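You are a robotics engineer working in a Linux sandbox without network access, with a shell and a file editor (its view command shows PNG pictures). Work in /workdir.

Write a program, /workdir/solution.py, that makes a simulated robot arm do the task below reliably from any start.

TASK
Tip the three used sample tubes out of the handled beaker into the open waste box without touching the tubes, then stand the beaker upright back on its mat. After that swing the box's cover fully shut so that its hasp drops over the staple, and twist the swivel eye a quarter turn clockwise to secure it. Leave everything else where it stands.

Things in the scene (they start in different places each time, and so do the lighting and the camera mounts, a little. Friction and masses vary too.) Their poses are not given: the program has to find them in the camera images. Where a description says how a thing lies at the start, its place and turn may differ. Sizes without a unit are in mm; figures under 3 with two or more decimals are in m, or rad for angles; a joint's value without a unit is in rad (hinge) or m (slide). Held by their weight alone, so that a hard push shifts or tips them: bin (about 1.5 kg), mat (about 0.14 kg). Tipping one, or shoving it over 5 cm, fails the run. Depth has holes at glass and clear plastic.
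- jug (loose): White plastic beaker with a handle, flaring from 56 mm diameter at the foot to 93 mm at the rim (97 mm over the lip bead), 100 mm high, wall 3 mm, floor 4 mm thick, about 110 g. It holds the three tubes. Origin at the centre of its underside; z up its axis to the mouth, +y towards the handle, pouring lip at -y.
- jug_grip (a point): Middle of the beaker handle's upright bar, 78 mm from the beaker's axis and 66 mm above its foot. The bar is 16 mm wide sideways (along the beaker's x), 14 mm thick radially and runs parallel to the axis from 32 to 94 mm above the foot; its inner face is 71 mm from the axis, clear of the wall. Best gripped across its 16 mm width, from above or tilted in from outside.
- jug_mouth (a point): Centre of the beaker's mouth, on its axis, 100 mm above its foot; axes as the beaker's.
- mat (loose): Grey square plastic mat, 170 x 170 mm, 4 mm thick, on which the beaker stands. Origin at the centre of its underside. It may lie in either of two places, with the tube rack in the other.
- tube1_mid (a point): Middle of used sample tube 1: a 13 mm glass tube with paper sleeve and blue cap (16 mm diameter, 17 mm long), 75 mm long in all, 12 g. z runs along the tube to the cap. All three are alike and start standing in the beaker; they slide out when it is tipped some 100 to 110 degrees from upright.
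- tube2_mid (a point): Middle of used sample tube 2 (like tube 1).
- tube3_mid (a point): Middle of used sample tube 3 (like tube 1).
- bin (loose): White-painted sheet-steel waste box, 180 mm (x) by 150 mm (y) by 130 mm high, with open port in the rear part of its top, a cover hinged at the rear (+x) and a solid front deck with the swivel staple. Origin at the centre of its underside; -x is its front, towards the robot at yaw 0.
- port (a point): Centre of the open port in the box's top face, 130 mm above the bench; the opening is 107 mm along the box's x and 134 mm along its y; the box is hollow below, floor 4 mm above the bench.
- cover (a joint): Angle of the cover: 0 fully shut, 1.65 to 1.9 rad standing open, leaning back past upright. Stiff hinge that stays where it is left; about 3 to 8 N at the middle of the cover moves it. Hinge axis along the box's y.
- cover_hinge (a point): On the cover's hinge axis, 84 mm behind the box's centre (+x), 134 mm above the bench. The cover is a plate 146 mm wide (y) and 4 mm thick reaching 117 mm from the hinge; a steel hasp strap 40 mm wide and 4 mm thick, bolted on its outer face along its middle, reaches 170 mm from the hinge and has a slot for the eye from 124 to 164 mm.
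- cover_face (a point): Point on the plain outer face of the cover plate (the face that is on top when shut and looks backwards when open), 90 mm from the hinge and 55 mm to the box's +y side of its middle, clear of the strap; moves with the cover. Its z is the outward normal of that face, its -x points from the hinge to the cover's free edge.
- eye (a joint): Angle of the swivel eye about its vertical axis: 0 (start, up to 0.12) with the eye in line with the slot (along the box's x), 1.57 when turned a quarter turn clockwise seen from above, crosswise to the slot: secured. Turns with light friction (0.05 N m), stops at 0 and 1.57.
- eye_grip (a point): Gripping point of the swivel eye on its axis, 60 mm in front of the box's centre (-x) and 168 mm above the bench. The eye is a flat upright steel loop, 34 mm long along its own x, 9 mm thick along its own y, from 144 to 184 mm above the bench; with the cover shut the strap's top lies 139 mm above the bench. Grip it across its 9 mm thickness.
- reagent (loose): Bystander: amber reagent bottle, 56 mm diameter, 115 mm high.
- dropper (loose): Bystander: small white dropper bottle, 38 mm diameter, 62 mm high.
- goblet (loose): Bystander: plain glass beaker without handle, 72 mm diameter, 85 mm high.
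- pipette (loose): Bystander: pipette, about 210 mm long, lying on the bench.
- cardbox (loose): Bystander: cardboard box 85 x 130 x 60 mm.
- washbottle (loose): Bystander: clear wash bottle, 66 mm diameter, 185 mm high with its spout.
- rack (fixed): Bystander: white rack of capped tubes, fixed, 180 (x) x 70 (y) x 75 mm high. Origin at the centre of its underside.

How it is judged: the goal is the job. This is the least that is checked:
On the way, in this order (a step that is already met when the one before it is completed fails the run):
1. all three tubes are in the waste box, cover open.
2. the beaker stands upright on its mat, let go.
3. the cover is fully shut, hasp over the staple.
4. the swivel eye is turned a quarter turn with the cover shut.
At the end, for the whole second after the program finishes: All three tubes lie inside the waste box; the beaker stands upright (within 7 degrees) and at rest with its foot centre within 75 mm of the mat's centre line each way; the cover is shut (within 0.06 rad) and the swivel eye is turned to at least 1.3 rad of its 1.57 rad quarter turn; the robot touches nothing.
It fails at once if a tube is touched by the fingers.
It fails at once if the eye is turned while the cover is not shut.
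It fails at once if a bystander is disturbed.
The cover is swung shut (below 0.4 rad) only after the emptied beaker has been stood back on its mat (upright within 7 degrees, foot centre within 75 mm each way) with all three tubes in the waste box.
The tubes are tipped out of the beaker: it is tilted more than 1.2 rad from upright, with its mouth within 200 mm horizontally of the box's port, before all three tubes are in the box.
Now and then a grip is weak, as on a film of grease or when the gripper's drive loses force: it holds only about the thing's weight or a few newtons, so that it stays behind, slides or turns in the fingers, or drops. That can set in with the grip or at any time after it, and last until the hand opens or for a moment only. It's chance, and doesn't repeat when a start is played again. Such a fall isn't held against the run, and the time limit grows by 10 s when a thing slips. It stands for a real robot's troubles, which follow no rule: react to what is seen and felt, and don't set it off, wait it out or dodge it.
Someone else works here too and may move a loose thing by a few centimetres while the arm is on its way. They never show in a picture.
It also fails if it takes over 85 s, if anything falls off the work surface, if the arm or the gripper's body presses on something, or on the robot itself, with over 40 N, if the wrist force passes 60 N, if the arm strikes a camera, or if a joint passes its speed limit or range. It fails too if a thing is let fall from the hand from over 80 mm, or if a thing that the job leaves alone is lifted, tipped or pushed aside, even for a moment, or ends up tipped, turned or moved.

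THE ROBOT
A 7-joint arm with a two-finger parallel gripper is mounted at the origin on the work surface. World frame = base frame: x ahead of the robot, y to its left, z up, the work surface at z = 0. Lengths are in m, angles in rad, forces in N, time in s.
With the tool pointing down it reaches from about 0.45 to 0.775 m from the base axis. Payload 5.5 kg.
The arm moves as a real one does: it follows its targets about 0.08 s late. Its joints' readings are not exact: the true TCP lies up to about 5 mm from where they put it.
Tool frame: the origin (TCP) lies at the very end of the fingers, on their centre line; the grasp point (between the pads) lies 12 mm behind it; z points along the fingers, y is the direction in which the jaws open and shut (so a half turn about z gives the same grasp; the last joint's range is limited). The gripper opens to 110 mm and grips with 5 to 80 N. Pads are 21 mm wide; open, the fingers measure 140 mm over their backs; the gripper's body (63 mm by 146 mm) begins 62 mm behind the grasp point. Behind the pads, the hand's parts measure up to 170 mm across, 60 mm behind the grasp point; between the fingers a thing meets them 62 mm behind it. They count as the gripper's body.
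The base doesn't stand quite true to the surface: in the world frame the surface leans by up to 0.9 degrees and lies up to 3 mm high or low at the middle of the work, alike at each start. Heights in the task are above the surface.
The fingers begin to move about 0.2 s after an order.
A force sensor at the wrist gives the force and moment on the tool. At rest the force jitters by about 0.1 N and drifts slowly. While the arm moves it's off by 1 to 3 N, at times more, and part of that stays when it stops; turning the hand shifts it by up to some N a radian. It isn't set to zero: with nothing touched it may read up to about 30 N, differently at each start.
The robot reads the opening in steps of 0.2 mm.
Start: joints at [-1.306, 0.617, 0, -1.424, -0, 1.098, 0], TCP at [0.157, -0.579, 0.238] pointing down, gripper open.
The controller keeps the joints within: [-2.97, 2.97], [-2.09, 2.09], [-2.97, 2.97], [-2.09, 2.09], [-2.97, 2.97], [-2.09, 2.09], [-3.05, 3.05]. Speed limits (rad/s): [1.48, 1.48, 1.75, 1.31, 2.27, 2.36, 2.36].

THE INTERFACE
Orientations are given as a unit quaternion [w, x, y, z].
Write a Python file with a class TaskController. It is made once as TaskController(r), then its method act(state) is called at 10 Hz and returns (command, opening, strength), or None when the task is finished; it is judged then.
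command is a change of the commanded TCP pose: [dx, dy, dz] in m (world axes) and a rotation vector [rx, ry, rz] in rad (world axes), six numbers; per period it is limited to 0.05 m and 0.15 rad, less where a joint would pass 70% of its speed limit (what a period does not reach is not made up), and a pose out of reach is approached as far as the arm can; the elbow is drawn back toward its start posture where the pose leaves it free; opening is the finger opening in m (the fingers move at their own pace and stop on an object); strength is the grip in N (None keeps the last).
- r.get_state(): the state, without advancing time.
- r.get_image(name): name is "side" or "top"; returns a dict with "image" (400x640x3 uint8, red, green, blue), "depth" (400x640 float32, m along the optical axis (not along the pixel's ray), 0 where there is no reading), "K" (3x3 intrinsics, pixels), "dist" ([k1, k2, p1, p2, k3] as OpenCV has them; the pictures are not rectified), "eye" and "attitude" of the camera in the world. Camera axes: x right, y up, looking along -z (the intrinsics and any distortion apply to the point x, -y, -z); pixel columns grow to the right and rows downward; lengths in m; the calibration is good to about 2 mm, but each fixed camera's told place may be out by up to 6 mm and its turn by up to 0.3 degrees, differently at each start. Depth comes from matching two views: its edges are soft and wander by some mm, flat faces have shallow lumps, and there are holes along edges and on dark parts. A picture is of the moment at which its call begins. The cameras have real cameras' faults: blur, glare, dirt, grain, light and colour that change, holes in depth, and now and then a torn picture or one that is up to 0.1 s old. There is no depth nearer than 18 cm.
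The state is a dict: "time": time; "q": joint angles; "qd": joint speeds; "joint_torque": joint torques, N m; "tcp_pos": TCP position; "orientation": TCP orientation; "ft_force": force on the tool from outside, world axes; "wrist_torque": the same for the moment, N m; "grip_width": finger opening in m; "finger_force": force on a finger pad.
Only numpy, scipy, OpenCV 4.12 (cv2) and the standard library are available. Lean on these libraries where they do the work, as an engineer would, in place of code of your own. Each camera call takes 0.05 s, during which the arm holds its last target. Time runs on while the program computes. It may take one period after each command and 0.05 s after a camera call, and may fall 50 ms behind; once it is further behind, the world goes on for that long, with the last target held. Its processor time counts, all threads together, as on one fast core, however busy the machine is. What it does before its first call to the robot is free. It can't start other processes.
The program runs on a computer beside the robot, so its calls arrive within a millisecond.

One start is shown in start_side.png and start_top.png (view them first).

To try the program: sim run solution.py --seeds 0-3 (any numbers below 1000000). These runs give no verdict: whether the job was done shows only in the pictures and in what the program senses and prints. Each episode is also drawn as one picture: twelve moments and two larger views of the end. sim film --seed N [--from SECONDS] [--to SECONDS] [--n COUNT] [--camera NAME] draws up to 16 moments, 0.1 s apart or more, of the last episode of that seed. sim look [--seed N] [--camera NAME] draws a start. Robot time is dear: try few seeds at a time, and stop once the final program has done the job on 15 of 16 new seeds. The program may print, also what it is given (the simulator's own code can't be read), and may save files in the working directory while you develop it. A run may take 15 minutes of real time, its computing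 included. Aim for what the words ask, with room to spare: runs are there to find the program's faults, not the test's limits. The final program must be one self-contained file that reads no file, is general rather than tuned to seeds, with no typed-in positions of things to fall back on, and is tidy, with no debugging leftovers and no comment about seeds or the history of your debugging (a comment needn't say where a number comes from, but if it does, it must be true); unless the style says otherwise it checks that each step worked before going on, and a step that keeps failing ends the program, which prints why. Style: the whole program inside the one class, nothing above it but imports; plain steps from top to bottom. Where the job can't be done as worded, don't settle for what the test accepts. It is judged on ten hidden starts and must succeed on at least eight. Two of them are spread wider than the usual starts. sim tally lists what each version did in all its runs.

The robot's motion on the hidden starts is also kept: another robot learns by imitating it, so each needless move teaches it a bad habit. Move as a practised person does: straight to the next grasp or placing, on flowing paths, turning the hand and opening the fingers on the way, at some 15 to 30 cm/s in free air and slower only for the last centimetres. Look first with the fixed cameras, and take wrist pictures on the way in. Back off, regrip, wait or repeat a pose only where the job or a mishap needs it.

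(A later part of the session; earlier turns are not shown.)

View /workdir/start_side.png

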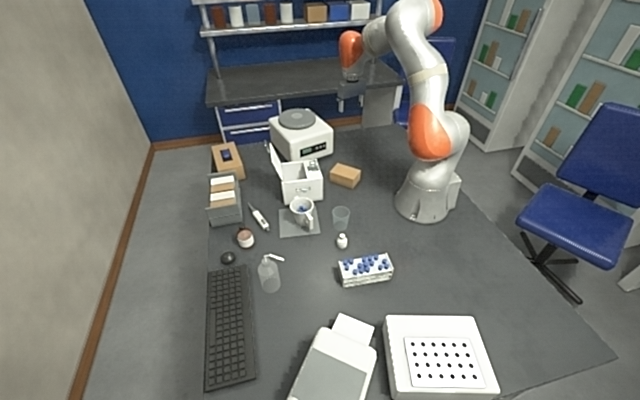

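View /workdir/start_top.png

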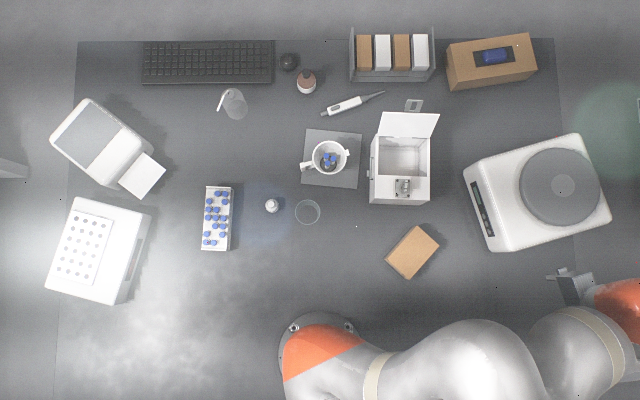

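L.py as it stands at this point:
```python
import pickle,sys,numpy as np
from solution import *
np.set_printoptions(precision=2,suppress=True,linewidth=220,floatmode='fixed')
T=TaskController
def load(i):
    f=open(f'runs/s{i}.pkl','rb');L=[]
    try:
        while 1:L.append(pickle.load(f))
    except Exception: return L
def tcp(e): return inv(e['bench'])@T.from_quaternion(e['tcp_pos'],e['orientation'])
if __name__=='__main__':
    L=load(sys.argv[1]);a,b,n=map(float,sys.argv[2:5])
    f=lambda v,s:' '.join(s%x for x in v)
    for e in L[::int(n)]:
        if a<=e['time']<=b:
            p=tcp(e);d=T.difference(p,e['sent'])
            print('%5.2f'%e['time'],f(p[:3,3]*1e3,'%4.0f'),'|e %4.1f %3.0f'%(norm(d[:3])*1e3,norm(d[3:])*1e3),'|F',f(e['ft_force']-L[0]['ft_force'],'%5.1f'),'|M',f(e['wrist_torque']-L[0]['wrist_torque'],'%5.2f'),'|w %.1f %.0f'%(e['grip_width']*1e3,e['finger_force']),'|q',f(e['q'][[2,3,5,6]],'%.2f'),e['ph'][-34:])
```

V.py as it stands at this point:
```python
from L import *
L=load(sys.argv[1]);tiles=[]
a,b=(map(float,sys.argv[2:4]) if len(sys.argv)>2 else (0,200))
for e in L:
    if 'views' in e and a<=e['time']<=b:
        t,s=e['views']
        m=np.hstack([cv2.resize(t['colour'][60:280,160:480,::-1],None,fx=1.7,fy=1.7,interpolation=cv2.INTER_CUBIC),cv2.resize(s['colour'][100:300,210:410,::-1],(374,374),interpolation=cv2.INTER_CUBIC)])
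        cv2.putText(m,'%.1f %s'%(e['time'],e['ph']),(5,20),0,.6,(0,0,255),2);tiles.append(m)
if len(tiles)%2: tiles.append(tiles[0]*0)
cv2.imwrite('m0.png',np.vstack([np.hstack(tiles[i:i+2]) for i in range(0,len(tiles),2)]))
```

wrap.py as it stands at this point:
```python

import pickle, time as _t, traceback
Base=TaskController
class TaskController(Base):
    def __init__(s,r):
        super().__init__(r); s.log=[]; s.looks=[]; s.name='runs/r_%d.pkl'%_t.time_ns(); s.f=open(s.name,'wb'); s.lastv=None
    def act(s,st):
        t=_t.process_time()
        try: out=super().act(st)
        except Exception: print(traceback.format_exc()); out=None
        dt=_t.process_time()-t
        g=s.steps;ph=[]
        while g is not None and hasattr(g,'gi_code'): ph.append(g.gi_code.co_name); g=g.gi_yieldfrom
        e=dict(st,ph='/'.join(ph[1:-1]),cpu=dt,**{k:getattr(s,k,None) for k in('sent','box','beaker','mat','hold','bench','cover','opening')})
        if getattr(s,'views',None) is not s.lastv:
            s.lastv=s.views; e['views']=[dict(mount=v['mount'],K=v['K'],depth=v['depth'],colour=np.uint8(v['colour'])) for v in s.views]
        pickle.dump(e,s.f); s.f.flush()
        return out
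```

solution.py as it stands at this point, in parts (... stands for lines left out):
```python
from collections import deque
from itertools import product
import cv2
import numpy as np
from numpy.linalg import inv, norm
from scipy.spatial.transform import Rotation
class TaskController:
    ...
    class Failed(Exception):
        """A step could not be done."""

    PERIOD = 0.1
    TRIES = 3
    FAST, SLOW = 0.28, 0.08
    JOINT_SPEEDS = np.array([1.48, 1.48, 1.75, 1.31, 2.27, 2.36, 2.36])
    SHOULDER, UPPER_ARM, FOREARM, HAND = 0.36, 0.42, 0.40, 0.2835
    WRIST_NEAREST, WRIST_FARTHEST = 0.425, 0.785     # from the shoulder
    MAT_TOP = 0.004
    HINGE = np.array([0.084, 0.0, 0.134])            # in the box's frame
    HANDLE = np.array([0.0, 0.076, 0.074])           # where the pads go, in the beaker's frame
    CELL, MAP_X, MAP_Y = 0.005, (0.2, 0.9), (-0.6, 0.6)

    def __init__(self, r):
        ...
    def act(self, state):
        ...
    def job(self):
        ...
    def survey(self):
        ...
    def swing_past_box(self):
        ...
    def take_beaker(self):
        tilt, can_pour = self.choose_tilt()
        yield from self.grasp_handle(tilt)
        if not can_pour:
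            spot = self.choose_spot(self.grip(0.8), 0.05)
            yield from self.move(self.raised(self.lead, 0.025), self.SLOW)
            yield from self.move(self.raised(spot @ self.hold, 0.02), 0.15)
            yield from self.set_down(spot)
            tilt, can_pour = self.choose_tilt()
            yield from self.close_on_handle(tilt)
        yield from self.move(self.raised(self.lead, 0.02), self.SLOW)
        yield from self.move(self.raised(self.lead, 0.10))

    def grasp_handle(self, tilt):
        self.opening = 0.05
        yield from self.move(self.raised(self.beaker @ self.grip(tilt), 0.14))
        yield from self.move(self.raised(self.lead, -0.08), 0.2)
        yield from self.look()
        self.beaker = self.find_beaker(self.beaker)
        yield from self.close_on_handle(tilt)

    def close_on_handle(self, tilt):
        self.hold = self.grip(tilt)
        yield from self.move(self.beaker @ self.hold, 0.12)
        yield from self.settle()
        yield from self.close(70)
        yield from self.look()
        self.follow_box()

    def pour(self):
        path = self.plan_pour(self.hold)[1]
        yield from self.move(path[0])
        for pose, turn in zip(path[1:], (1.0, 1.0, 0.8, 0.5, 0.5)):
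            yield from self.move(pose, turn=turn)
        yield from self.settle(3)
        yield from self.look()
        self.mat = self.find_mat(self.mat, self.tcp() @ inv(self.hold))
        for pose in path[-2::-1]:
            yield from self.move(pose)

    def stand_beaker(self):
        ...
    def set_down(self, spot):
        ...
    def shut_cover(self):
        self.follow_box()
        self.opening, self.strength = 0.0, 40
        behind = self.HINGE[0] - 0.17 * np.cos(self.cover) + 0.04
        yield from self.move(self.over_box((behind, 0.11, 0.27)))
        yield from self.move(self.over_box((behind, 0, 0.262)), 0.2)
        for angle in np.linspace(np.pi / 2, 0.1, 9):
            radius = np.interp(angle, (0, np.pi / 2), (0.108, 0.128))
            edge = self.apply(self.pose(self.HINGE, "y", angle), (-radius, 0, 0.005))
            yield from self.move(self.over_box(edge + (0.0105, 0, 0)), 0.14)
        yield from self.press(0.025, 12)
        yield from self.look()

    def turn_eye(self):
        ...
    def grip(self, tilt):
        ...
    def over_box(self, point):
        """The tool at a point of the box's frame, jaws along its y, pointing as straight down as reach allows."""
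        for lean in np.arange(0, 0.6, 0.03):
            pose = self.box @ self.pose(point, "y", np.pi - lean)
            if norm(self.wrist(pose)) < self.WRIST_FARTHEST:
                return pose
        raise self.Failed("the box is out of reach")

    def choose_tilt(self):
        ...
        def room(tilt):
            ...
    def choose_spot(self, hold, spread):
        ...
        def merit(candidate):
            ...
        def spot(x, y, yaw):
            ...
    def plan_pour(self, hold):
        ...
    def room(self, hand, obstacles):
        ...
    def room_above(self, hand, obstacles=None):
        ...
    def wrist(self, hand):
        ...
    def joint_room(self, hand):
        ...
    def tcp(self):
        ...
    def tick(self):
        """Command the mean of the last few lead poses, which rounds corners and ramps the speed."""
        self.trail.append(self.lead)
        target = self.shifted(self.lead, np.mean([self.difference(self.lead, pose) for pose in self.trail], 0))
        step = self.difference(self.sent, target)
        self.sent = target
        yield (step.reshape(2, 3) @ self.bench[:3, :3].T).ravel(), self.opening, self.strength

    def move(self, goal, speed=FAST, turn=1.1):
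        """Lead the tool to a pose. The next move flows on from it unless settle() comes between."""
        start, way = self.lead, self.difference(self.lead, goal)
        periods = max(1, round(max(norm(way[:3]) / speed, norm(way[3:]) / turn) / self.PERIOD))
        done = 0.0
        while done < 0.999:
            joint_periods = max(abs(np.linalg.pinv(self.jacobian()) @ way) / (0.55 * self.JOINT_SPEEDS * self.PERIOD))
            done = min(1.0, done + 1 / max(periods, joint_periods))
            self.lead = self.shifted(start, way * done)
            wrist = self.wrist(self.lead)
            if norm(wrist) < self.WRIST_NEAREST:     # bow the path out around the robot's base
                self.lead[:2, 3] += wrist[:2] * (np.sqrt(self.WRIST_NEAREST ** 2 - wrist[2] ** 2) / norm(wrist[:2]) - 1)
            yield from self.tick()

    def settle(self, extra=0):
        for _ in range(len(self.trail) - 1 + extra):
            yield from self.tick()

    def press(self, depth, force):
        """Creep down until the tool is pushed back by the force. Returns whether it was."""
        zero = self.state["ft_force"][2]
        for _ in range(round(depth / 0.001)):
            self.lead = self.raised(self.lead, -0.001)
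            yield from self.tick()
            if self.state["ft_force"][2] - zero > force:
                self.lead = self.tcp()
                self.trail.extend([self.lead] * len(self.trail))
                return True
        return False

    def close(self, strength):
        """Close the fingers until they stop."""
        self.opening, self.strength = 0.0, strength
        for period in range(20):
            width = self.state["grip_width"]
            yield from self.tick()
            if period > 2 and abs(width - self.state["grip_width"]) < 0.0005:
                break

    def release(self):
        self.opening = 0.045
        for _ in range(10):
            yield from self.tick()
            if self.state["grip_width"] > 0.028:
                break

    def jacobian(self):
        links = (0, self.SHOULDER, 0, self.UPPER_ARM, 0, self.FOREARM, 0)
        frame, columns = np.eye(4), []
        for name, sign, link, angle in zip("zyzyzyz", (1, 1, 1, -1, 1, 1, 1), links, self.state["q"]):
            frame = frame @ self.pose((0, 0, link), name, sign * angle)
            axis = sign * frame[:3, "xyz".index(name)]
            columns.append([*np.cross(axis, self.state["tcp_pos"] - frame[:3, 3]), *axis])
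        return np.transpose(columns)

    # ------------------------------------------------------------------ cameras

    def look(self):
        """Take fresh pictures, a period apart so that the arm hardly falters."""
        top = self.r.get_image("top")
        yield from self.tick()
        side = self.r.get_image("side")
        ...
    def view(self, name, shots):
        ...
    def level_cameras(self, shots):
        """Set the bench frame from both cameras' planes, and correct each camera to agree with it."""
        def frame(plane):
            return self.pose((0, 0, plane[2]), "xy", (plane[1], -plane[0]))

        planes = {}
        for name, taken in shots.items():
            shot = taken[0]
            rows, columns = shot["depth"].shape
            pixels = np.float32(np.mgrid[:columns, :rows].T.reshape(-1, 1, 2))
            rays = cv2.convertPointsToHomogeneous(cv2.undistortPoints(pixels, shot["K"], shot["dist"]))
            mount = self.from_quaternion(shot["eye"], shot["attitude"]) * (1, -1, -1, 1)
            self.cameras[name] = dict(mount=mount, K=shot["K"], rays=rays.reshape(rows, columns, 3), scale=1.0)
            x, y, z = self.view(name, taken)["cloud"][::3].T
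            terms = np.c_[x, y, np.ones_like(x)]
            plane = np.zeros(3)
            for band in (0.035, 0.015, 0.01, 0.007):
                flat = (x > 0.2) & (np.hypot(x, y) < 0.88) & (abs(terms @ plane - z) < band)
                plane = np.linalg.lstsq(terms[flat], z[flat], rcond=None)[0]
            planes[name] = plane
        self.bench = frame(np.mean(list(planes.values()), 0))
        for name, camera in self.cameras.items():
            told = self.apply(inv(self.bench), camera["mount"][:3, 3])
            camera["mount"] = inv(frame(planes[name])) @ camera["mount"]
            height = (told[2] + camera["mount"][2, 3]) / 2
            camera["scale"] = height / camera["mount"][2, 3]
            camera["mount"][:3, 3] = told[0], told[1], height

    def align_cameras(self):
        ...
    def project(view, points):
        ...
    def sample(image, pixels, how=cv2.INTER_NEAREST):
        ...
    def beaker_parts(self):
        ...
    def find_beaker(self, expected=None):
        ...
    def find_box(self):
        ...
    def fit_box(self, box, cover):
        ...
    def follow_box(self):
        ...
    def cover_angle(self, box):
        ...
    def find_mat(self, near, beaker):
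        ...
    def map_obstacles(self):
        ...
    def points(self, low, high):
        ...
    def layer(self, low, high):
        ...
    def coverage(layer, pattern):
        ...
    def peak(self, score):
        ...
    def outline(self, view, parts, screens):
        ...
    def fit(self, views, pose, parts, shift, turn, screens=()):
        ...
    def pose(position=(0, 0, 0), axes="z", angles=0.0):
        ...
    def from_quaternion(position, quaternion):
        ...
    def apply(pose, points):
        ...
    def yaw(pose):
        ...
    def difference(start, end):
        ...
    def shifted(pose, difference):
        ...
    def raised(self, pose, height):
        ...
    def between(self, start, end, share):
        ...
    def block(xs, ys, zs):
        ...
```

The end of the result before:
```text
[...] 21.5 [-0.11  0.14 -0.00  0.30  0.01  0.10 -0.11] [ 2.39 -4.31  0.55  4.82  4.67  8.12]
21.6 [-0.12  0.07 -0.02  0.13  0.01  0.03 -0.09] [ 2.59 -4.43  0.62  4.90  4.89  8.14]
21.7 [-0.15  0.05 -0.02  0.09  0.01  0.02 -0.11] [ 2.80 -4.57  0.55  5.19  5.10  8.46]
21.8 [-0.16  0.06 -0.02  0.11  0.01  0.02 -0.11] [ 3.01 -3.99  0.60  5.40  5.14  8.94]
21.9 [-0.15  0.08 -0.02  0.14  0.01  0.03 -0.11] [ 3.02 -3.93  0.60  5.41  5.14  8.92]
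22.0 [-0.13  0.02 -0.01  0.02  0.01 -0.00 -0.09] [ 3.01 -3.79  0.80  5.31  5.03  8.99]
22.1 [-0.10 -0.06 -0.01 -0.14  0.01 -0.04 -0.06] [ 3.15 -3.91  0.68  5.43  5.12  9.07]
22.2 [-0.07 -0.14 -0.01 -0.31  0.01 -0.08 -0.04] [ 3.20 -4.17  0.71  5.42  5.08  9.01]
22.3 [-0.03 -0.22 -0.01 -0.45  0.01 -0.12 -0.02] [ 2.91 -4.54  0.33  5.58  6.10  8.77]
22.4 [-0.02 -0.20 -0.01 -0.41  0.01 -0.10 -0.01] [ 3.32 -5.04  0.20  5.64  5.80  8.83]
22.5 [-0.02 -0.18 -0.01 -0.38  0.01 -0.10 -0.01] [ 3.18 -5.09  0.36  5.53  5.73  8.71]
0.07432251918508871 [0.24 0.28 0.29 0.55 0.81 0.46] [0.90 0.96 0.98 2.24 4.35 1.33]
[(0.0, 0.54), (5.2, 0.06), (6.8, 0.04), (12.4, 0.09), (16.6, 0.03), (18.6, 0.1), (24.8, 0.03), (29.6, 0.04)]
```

```bash
cd /workdir; cat > ed.py <<'E'
def edit(*pairs):
    s=open('solution.py').read()
    for a,b in pairs:
        assert s.count(a)==1,(s.count(a),a)
        s=s.replace(a,b)
    open('solution.py','w').write(s)
def span(a,b,new):
    s=open('solution.py').read();i=s.index(a);j=s.index(b,i)
    open('solution.py','w').write(s[:i]+new+s[j:])
E
python3 - <<'E'
from ed import *
edit(("""        step = self.difference(self.sent, target)
""","""        # The controller drops what a period doesn't reach, so the record of what was sent is drawn to what the arm does.
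        followed = self.shifted(self.tcp(), self.LAG * self.jacobian(self.state["q"]) @ self.state["qd"])
        step = self.difference(self.between(self.sent, followed, 0.2), target)
"""),
("    TRIES = 3\n","    LAG = 0.075\n    TRIES = 3\n"),
("0.425, 0.785     #","0.42, 0.785      #"),
("""            joint_periods = max(abs(np.linalg.pinv(self.jacobian()) @ way)""","""            jacobian = self.jacobian(self.state["q"] + 0.25 * self.state["qd"])
            joint_periods = max(abs(np.linalg.pinv(jacobian) @ way)"""),
("for lean in np.arange(0, 0.6, 0.03):","for lean in sorted(np.arange(-12, 21) * 0.03, key=abs):"),
("if norm(self.wrist(pose)) < self.WRIST_FARTHEST:","if self.joint_room(pose) > 0:"),
("""        self.bench = frame(np.mean(list(planes.values()), 0))
""","""        plane = np.mean(list(planes.values()), 0)
        middle = plane @ (0.55, 0, 1)
        self.bench = frame(plane + (0, 0, np.clip(middle / 2, -0.003, 0.003) - middle))     # it is known to lie within 3 mm
"""),
("np.linspace(np.pi / 2, 0.1, 9)","np.linspace(np.pi / 2, 0.07, 9)"),
("self.press(0.025, 12)","self.press(0.02, 8)"),
("""        yield from self.move(self.raised(self.lead, 0.10))
""","""        yield from self.look()
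        yield from self.move(self.raised(self.lead, 0.10))
"""),
("""        yield from self.move(path[0])
""","""        yield from self.move(path[0])
        yield from self.look()
"""))
span("    def jacobian(","    # ------------------------------------------------------------------ cameras",'''    def jacobian(self, joints):
        links = (0, self.SHOULDER, 0, self.UPPER_ARM, 0, self.FOREARM, 0)
        frame, axes, origins = np.eye(4), [], []
        for name, sign, link, angle in zip("zyzyzyz", (1, 1, 1, -1, 1, 1, 1), links, joints):
            frame = frame @ self.pose((0, 0, link), name, sign * angle)
            axes.append(sign * frame[:3, "xyz".index(name)])
            origins.append(frame[:3, 3])
        return np.hstack([np.cross(axes, self.apply(frame, (0, 0, self.HAND)) - origins), axes]).T

''')
span("    def press(","    def close(",'''    def press(self, depth, force):
        """Creep down, slowly because the arm is stiff, until the force pushes back. Returns whether it did."""
        zero = self.state["ft_force"][2]
        for _ in range(round(depth / 0.0005)):
            yield from self.tick()
            if self.state["ft_force"][2] - zero > force:
                self.halt(0.002)
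                return True
            self.lead = self.raised(self.lead, -0.0005)
        return False

    def halt(self, rise):
        """Drop the rest of the motion and ease off upwards."""
        self.lead = self.raised(self.tcp(), rise)
        self.trail.extend([self.lead] * len(self.trail))

''')
E
cat > S.py <<'E'
from L import *
for i in sys.argv[1:]:
    L=load(i);c=T(None)
    pr=[k for k,e in enumerate(L) if e['ph'].endswith('press')]
    s='%s T %.1f qmax %s cpu %.2f'%(i,L[-1]['time'],abs(np.array([e['q'] for e in L])).max(0)[[3,5,6]],max(e['cpu'] for e in L[1:]))
    if pr: k=pr[-1]+1;s+=' press n %d z %.1f zw %.1f F %s'%(len(pr),tcp(L[k])[2,3]*1e3,L[k]['tcp_pos'][2]*1e3,np.array([e['ft_force'][2]-L[pr[0]]['ft_force'][2] for e in L[k-2:k+2]]))
    for nm in('pour','turn_eye'):
        w=[(e['grip_width']*1e3,e['finger_force']) for e in L if nm in e['ph'] and e['opening']==0 and 'close' not in e['ph']]
        if w: s+=' w %.1f-%.1f f%.0f'%(np.min(w,0)[0],np.max(w,0)[0],np.min(w,0)[1])
    print(s,'box moved',T.difference(L[0]['box'],L[-1]['box'])[[0,1,5]]*1e3)
E
./go.sh 1 6; python3 S.py 1 2 3 4 5 6; sim tally
```

```text
seed 1: ran (32.42 s, 0.23 s of it while the program computed)
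  peaks (forces smoothed over 0.04 s; joint_speed as a share of its limit): {'wrist_N': 21.49, 'joint_speed': 0.57}
  printed:
    Done at 31.1 s.
seed 2: ran (34.44 s, 0.24 s of it while the program computed)
  peaks (forces smoothed over 0.04 s; joint_speed as a share of its limit): {'wrist_N': 26.09, 'joint_speed': 0.6}
  printed:
    Done at 33.1 s.
seed 3: ran (37.08 s, 0.28 s of it while the program computed)
  peaks (forces smoothed over 0.04 s; joint_speed as a share of its limit): {'wrist_N': 25.87, 'joint_speed': 0.7}; upsets: ['bin was moved 25 mm at 14.5 s']
  printed:
    Done at 35.7 s.
seed 4: ran (45.64 s, 0.24 s of it while the program computed)
  peaks (forces smoothed over 0.04 s; joint_speed as a share of its limit): {'wrist_N': 18.86, 'joint_speed': 0.58}
  printed:
    Done at 44.3 s.
seed 5: ran (28.62 s, 0.22 s of it while the program computed)
  peaks (forces smoothed over 0.04 s; joint_speed as a share of its limit): {'wrist_N': 23.0, 'joint_speed': 0.58}
  printed:
    Done at 27.3 s.
seed 6: ran (31.12 s, 0.23 s of it while the program computed)
  peaks (forces smoothed over 0.04 s; joint_speed as a share of its limit): {'wrist_N': 31.35, 'joint_speed': 0.59}
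  printed:
    Done at 29.8 s.
seed 1 drawn, picture: /workdir/pics/film_31_1.png
seed 2 drawn, picture: /workdir/pics/film_31_2.png
seed 3 drawn, picture: /workdir/pics/film_31_3.png
seed 4 drawn, picture: /workdir/pics/film_31_4.png
seed 5 drawn, picture: /workdir/pics/film_31_5.png
seed 6 drawn, picture: /workdir/pics/film_31_6.png
6 run
1 T 35.7 qmax [2.07 2.09 3.05] cpu 0.21 press n 23 z 136.9 zw 139.2 F [-1.08 -1.16 17.06 -2.09] w 0.5-0.5 f0 w 8.8-9.0 f30 box moved [-12.03  20.74  -5.00]
2 T 33.1 qmax [1.96 1.62 2.18] cpu 0.08 press n 18 z 139.5 zw 139.3 F [-0.85 -0.94 18.33 -2.45] w 15.7-15.7 f70 w 8.8-8.8 f30 box moved [0.00 0.00 0.00]
3 T 44.3 qmax [2.06 2.00 2.29] cpu 0.18 press n 13 z 141.9 zw 139.3 F [-2.64 -2.22 10.96 -3.84] w 0.5-0.5 f0 w 8.8-8.8 f30 box moved [ 23.33 -86.70 995.00]
4 T 31.1 qmax [1.86 1.82 2.67] cpu 0.09 press n 20 z 138.5 zw 139.0 F [-1.31 -0.97 14.82 -2.84] w 15.7-15.8 f70 w 8.8-8.8 f30 box moved [0.00 0.00 0.00]
5 T 27.3 qmax [1.78 1.50 2.23] cpu 0.09 press n 17 z 139.8 zw 139.1 F [-0.47 -0.27  9.44 -1.46] w 15.7-15.7 f70 w 8.8-8.8 f30 box moved [0.00 0.00 0.00]
6 T 29.8 qmax [2.05 1.79 2.48] cpu 0.11 press n 21 z 138.0 zw 139.3 F [-1.83 -1.00 22.32 -3.20] w 15.7-15.7 f70 w 8.8-8.8 f30 box moved [0.00 0.00 0.00]
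version 1, cap.py: 24 runs, on seeds 0-23; peak wrist force 0 N, highest fall 0 mm, largest shift of a thing to be left alone 0 mm
version 2, dev.py: 1 runs, on seeds 0; peak wrist force 30 N, highest fall 83 mm, largest shift of a thing to be left alone 0 mm
version 3, dev.py: 6 runs, on seeds 1-6; peak wrist force 31 N, highest fall 89 mm, largest shift of a thing to be left alone 0 mm
The program as it stands hasn't run.
```

```bash
cd /workdir; sed -i "s/s.lastv=None/s.lastv=None; print('LOG',s.name)/" wrap.py
cat > go.sh <<'E'
#!/bin/bash
cd /workdir; cat solution.py wrap.py $2 > dev.py; sim run dev.py --seeds $1 > out.txt
awk '/^seed [0-9]+:/{s=$2+0} /LOG/{system("mv " $2 " runs/s" s ".pkl")}' out.txt; grep -v -e LOG -e printed: -e drawn out.txt | sed 's/(forces smoothed.*limit)//'; grep drawn out.txt | tail -1
E
cd runs; mv s1.pkl t3; mv s3.pkl t4; mv s4.pkl s1.pkl; mv t3 s3.pkl; mv t4 s4.pkl; cd ..
python3 - <<'E'
from L import *
for i in range(1,7):
    last=None
    for e in load(i):
        x=np.r_[e['beaker'][:2,3]*1e3,T.yaw(e['beaker'])]
        if last is None or (x!=last).any(): print(i,'%.1f'%e['time'],x,e['ph'])
        last=x
E
python3 V.py 4 0 14; mv m0.png m1.png; python3 V.py 3 0 16
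```

View /workdir/m0.png

View /workdir/m1.png

```text
1 0.0 [404.31 357.79  -0.10] swing_past_box/move
1 18.2 [391.66 330.36   0.30] stand_beaker/move
1 19.0 [385.60 330.05   0.36] shut_cover/move
2 0.0 [588.06 335.92   0.53] swing_past_box/move
2 8.3 [581.15 339.76   0.90] take_beaker/close_on_handle/move
2 20.6 [581.15 339.76   0.90] stand_beaker/move
3 0.0 [399.75 348.33  -0.06] swing_past_box/move
3 5.3 [509.16 493.33  -1.56] take_beaker/grasp_handle/close_on_handle/move
3 22.7 [394.11 338.67   0.90] stand_beaker/move
3 23.5 [399.74 348.31  -0.06] shut_cover/move
4 0.0 [594.82 338.12   0.58] swing_past_box/move
4 5.2 [ 292.18 -298.55    0.77] take_beaker/grasp_handle/close_on_handle/move
4 18.4 [581.21 321.47   0.90] take_beaker/close_on_handle/move
4 31.8 [578.92 286.55   0.60] stand_beaker/move
4 32.6 [607.83 341.04   0.40] shut_cover/move
5 0.0 [650.34  45.17   0.02] swing_past_box/move
5 15.4 [628.62  32.79   0.30] stand_beaker/move
5 16.2 [624.13  30.70   0.30] shut_cover/move
6 0.0 [552.35 169.88  -0.21] swing_past_box/move
6 17.2 [534.07 158.55   0.30] stand_beaker/move
6 18.0 [529.21 158.20   0.35] shut_cover/move
```

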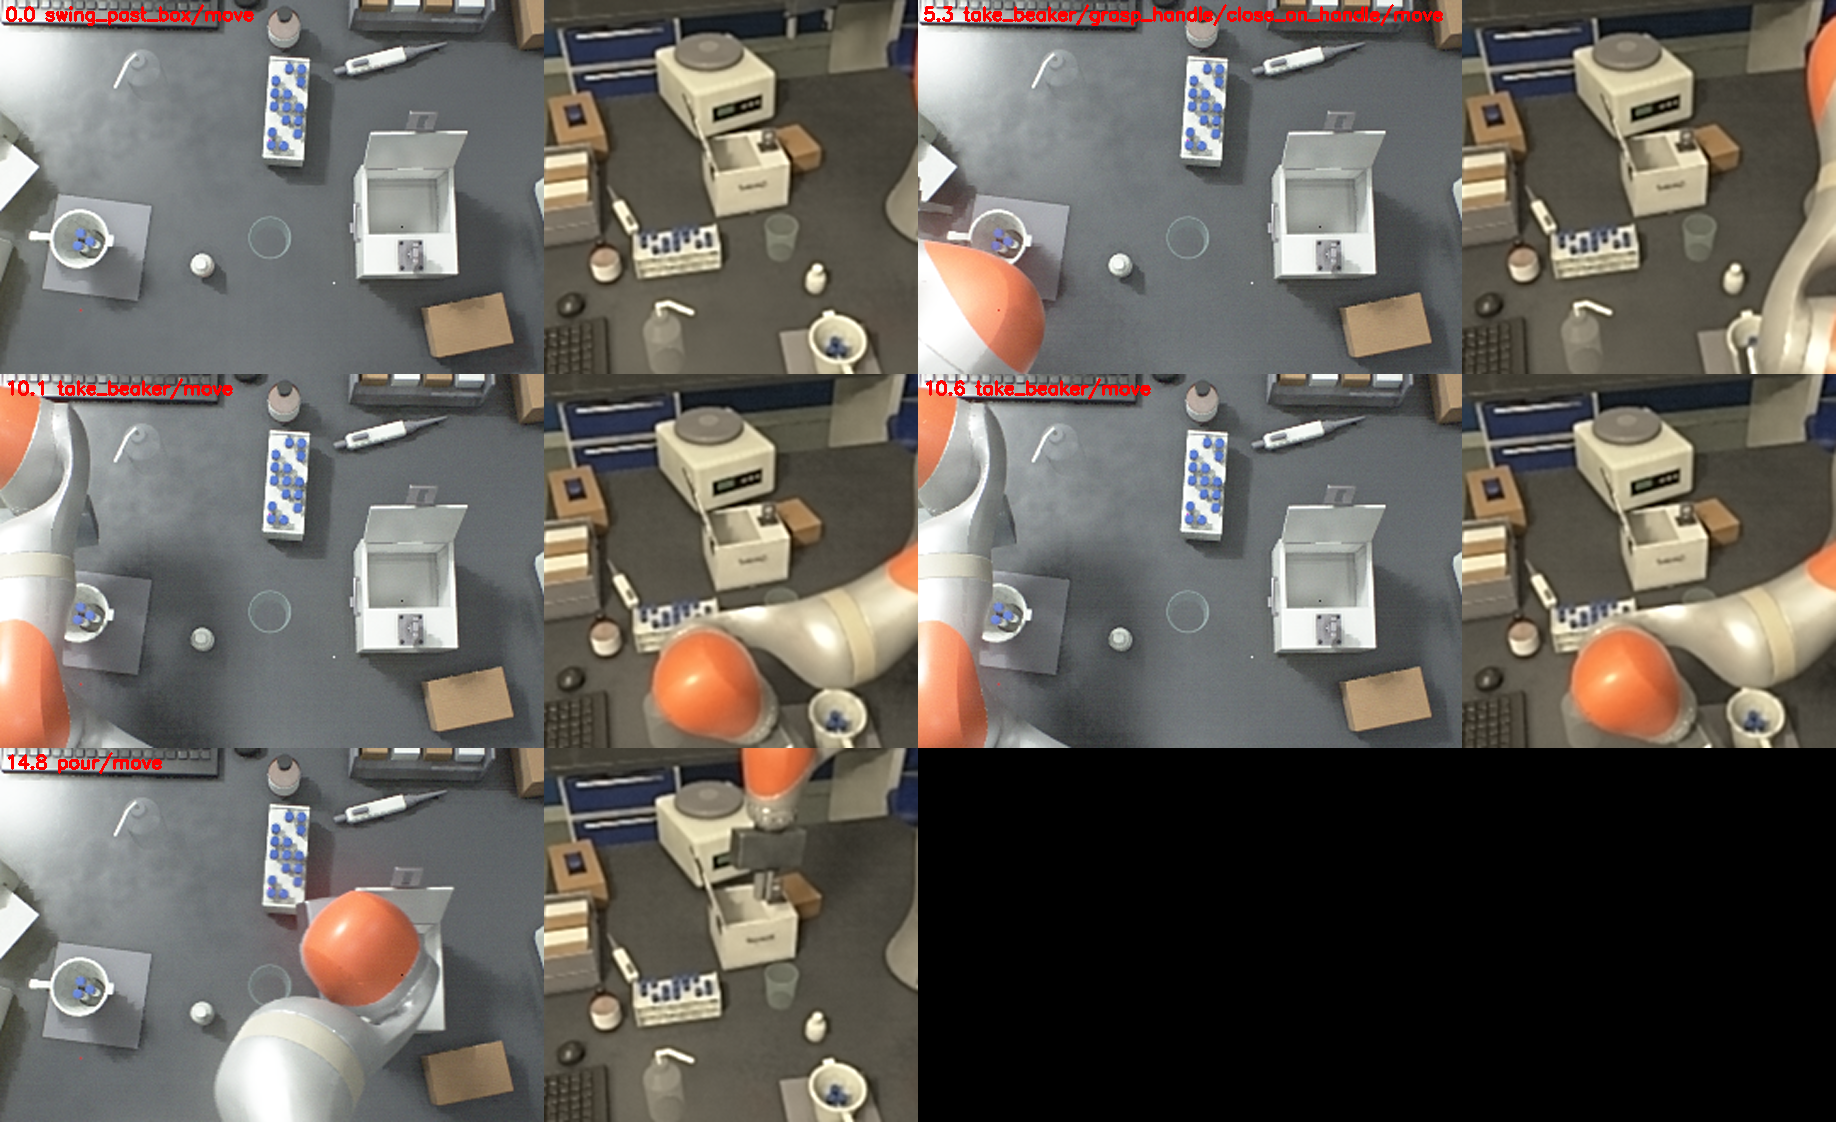

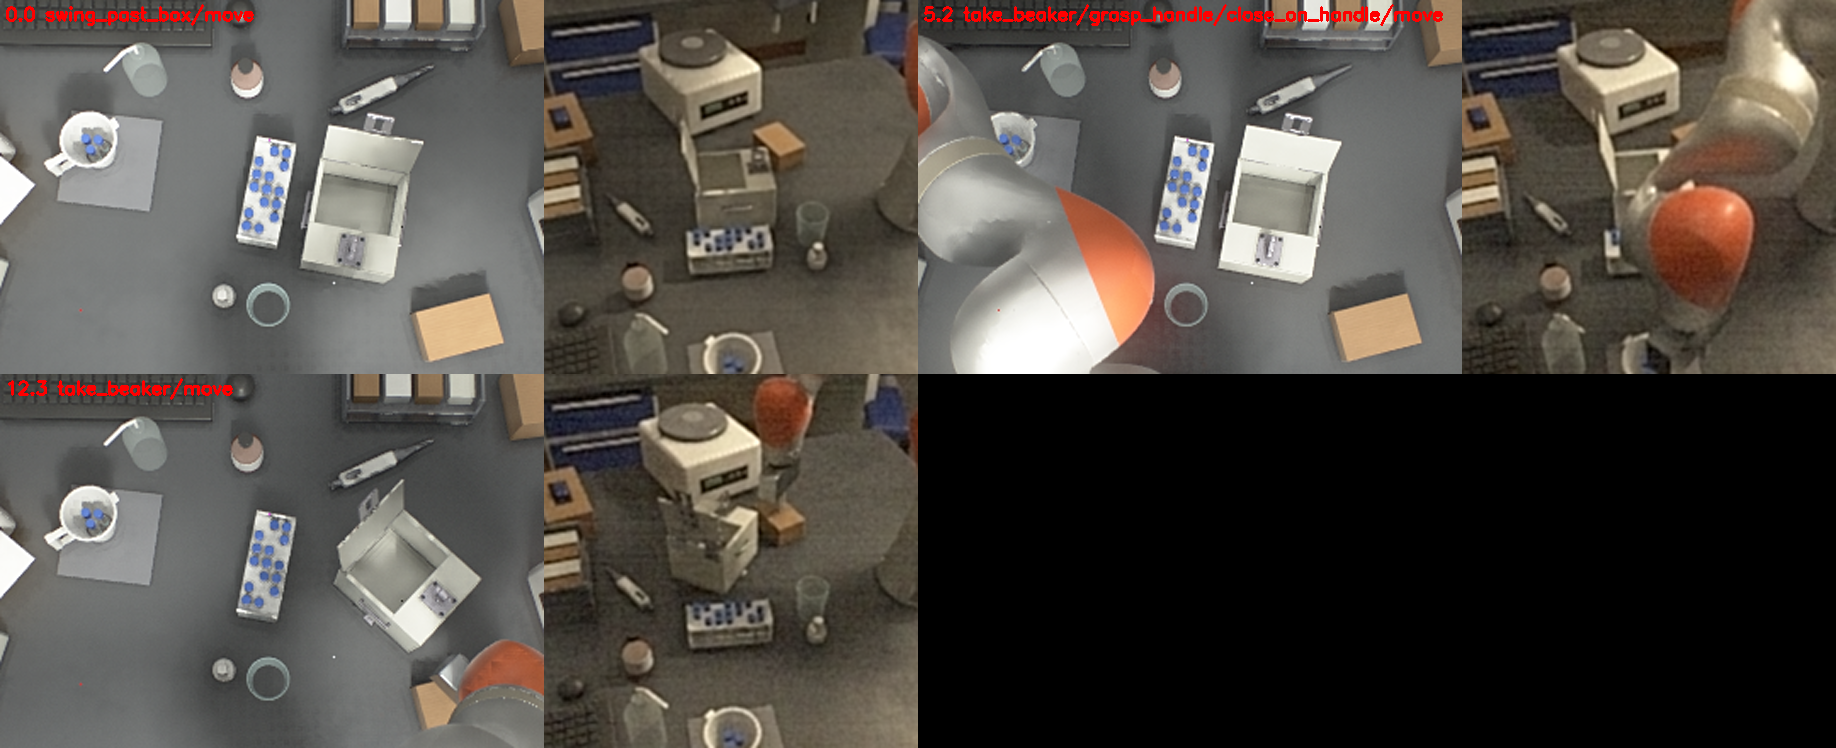

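```bash
cd /workdir; python3 - <<'E'
from L import *
L=load(3)
for e in L:
    p=T.apply(inv(L[0]['box']),tcp(e)[:3,3])
    if 14<e['time']<15 or 2<e['time']<3.3: print('%.2f'%e['time'],p*1e3,norm(p),norm(p-[0,0,.065]))
E
python3 V.py 5 3 30; sim film --seed 6 --from 9.6 --to 12.4 --n 12 --camera top
```

View /workdir/m0.png

```text
2.02 [-97.94 -95.18 301.48] 0.33096750053215024 0.2730797596607858
2.12 [-82.10 -72.96 307.00] 0.32605724168348577 0.26575922487057446
2.23 [-66.24 -50.73 312.53] 0.32347270019988866 0.2612107633354286
2.33 [-51.66 -30.22 317.63] 0.32321497089639495 0.25961820039074107
2.42 [-40.67 -12.52 320.99] 0.32380057667201395 0.25950493562091914
2.52 [-33.50   6.06 321.72] 0.3235200613862865 0.2589711545393108
2.62 [-30.13  26.08 319.74] 0.3222159038833515 0.2578401778658927
2.73 [-29.24  49.23 315.52] 0.32067298124100374 0.2569797285189982
2.83 [-28.59  76.58 310.31] 0.320892110190691 0.2585669348854598
2.92 [-27.96 104.37 305.03] 0.32360426885176163 0.2632308897541557
3.02 [-27.32 132.07 299.77] 0.32870779905625025 0.2707473878774774
3.12 [-26.73 159.76 294.49] 0.33609726580279636 0.2808961193561575
3.23 [-26.09 187.49 289.22] 0.34565689162290747 0.2934370740149859
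14.03 [ 45.83 288.35 226.82] 0.36972103328300937 0.3338149932779407
14.12 [ 39.38 266.21 228.96] 0.35332999535506027 0.3151222067598177
14.22 [ 33.15 244.80 231.06] 0.3382496862568027 0.2976578328387719
14.32 [ 27.22 224.34 233.11] 0.32466592060641586 0.2816537329034435
14.43 [ 21.65 204.92 235.23] 0.31272420449322247 0.26728484862892904
14.53 [ 16.32 186.43 237.02] 0.3019956386510714 0.2541928684531794
14.62 [ 11.47 169.63 238.73] 0.2930782410587084 0.24307496777530163
14.78 [  7.41 155.53 240.33] 0.286360587939691 0.23448791282326364
14.93 [  4.91 146.62 241.38] 0.2824627920025845 0.2294146599661299
picture: /workdir/pics/part_1_6.png
```

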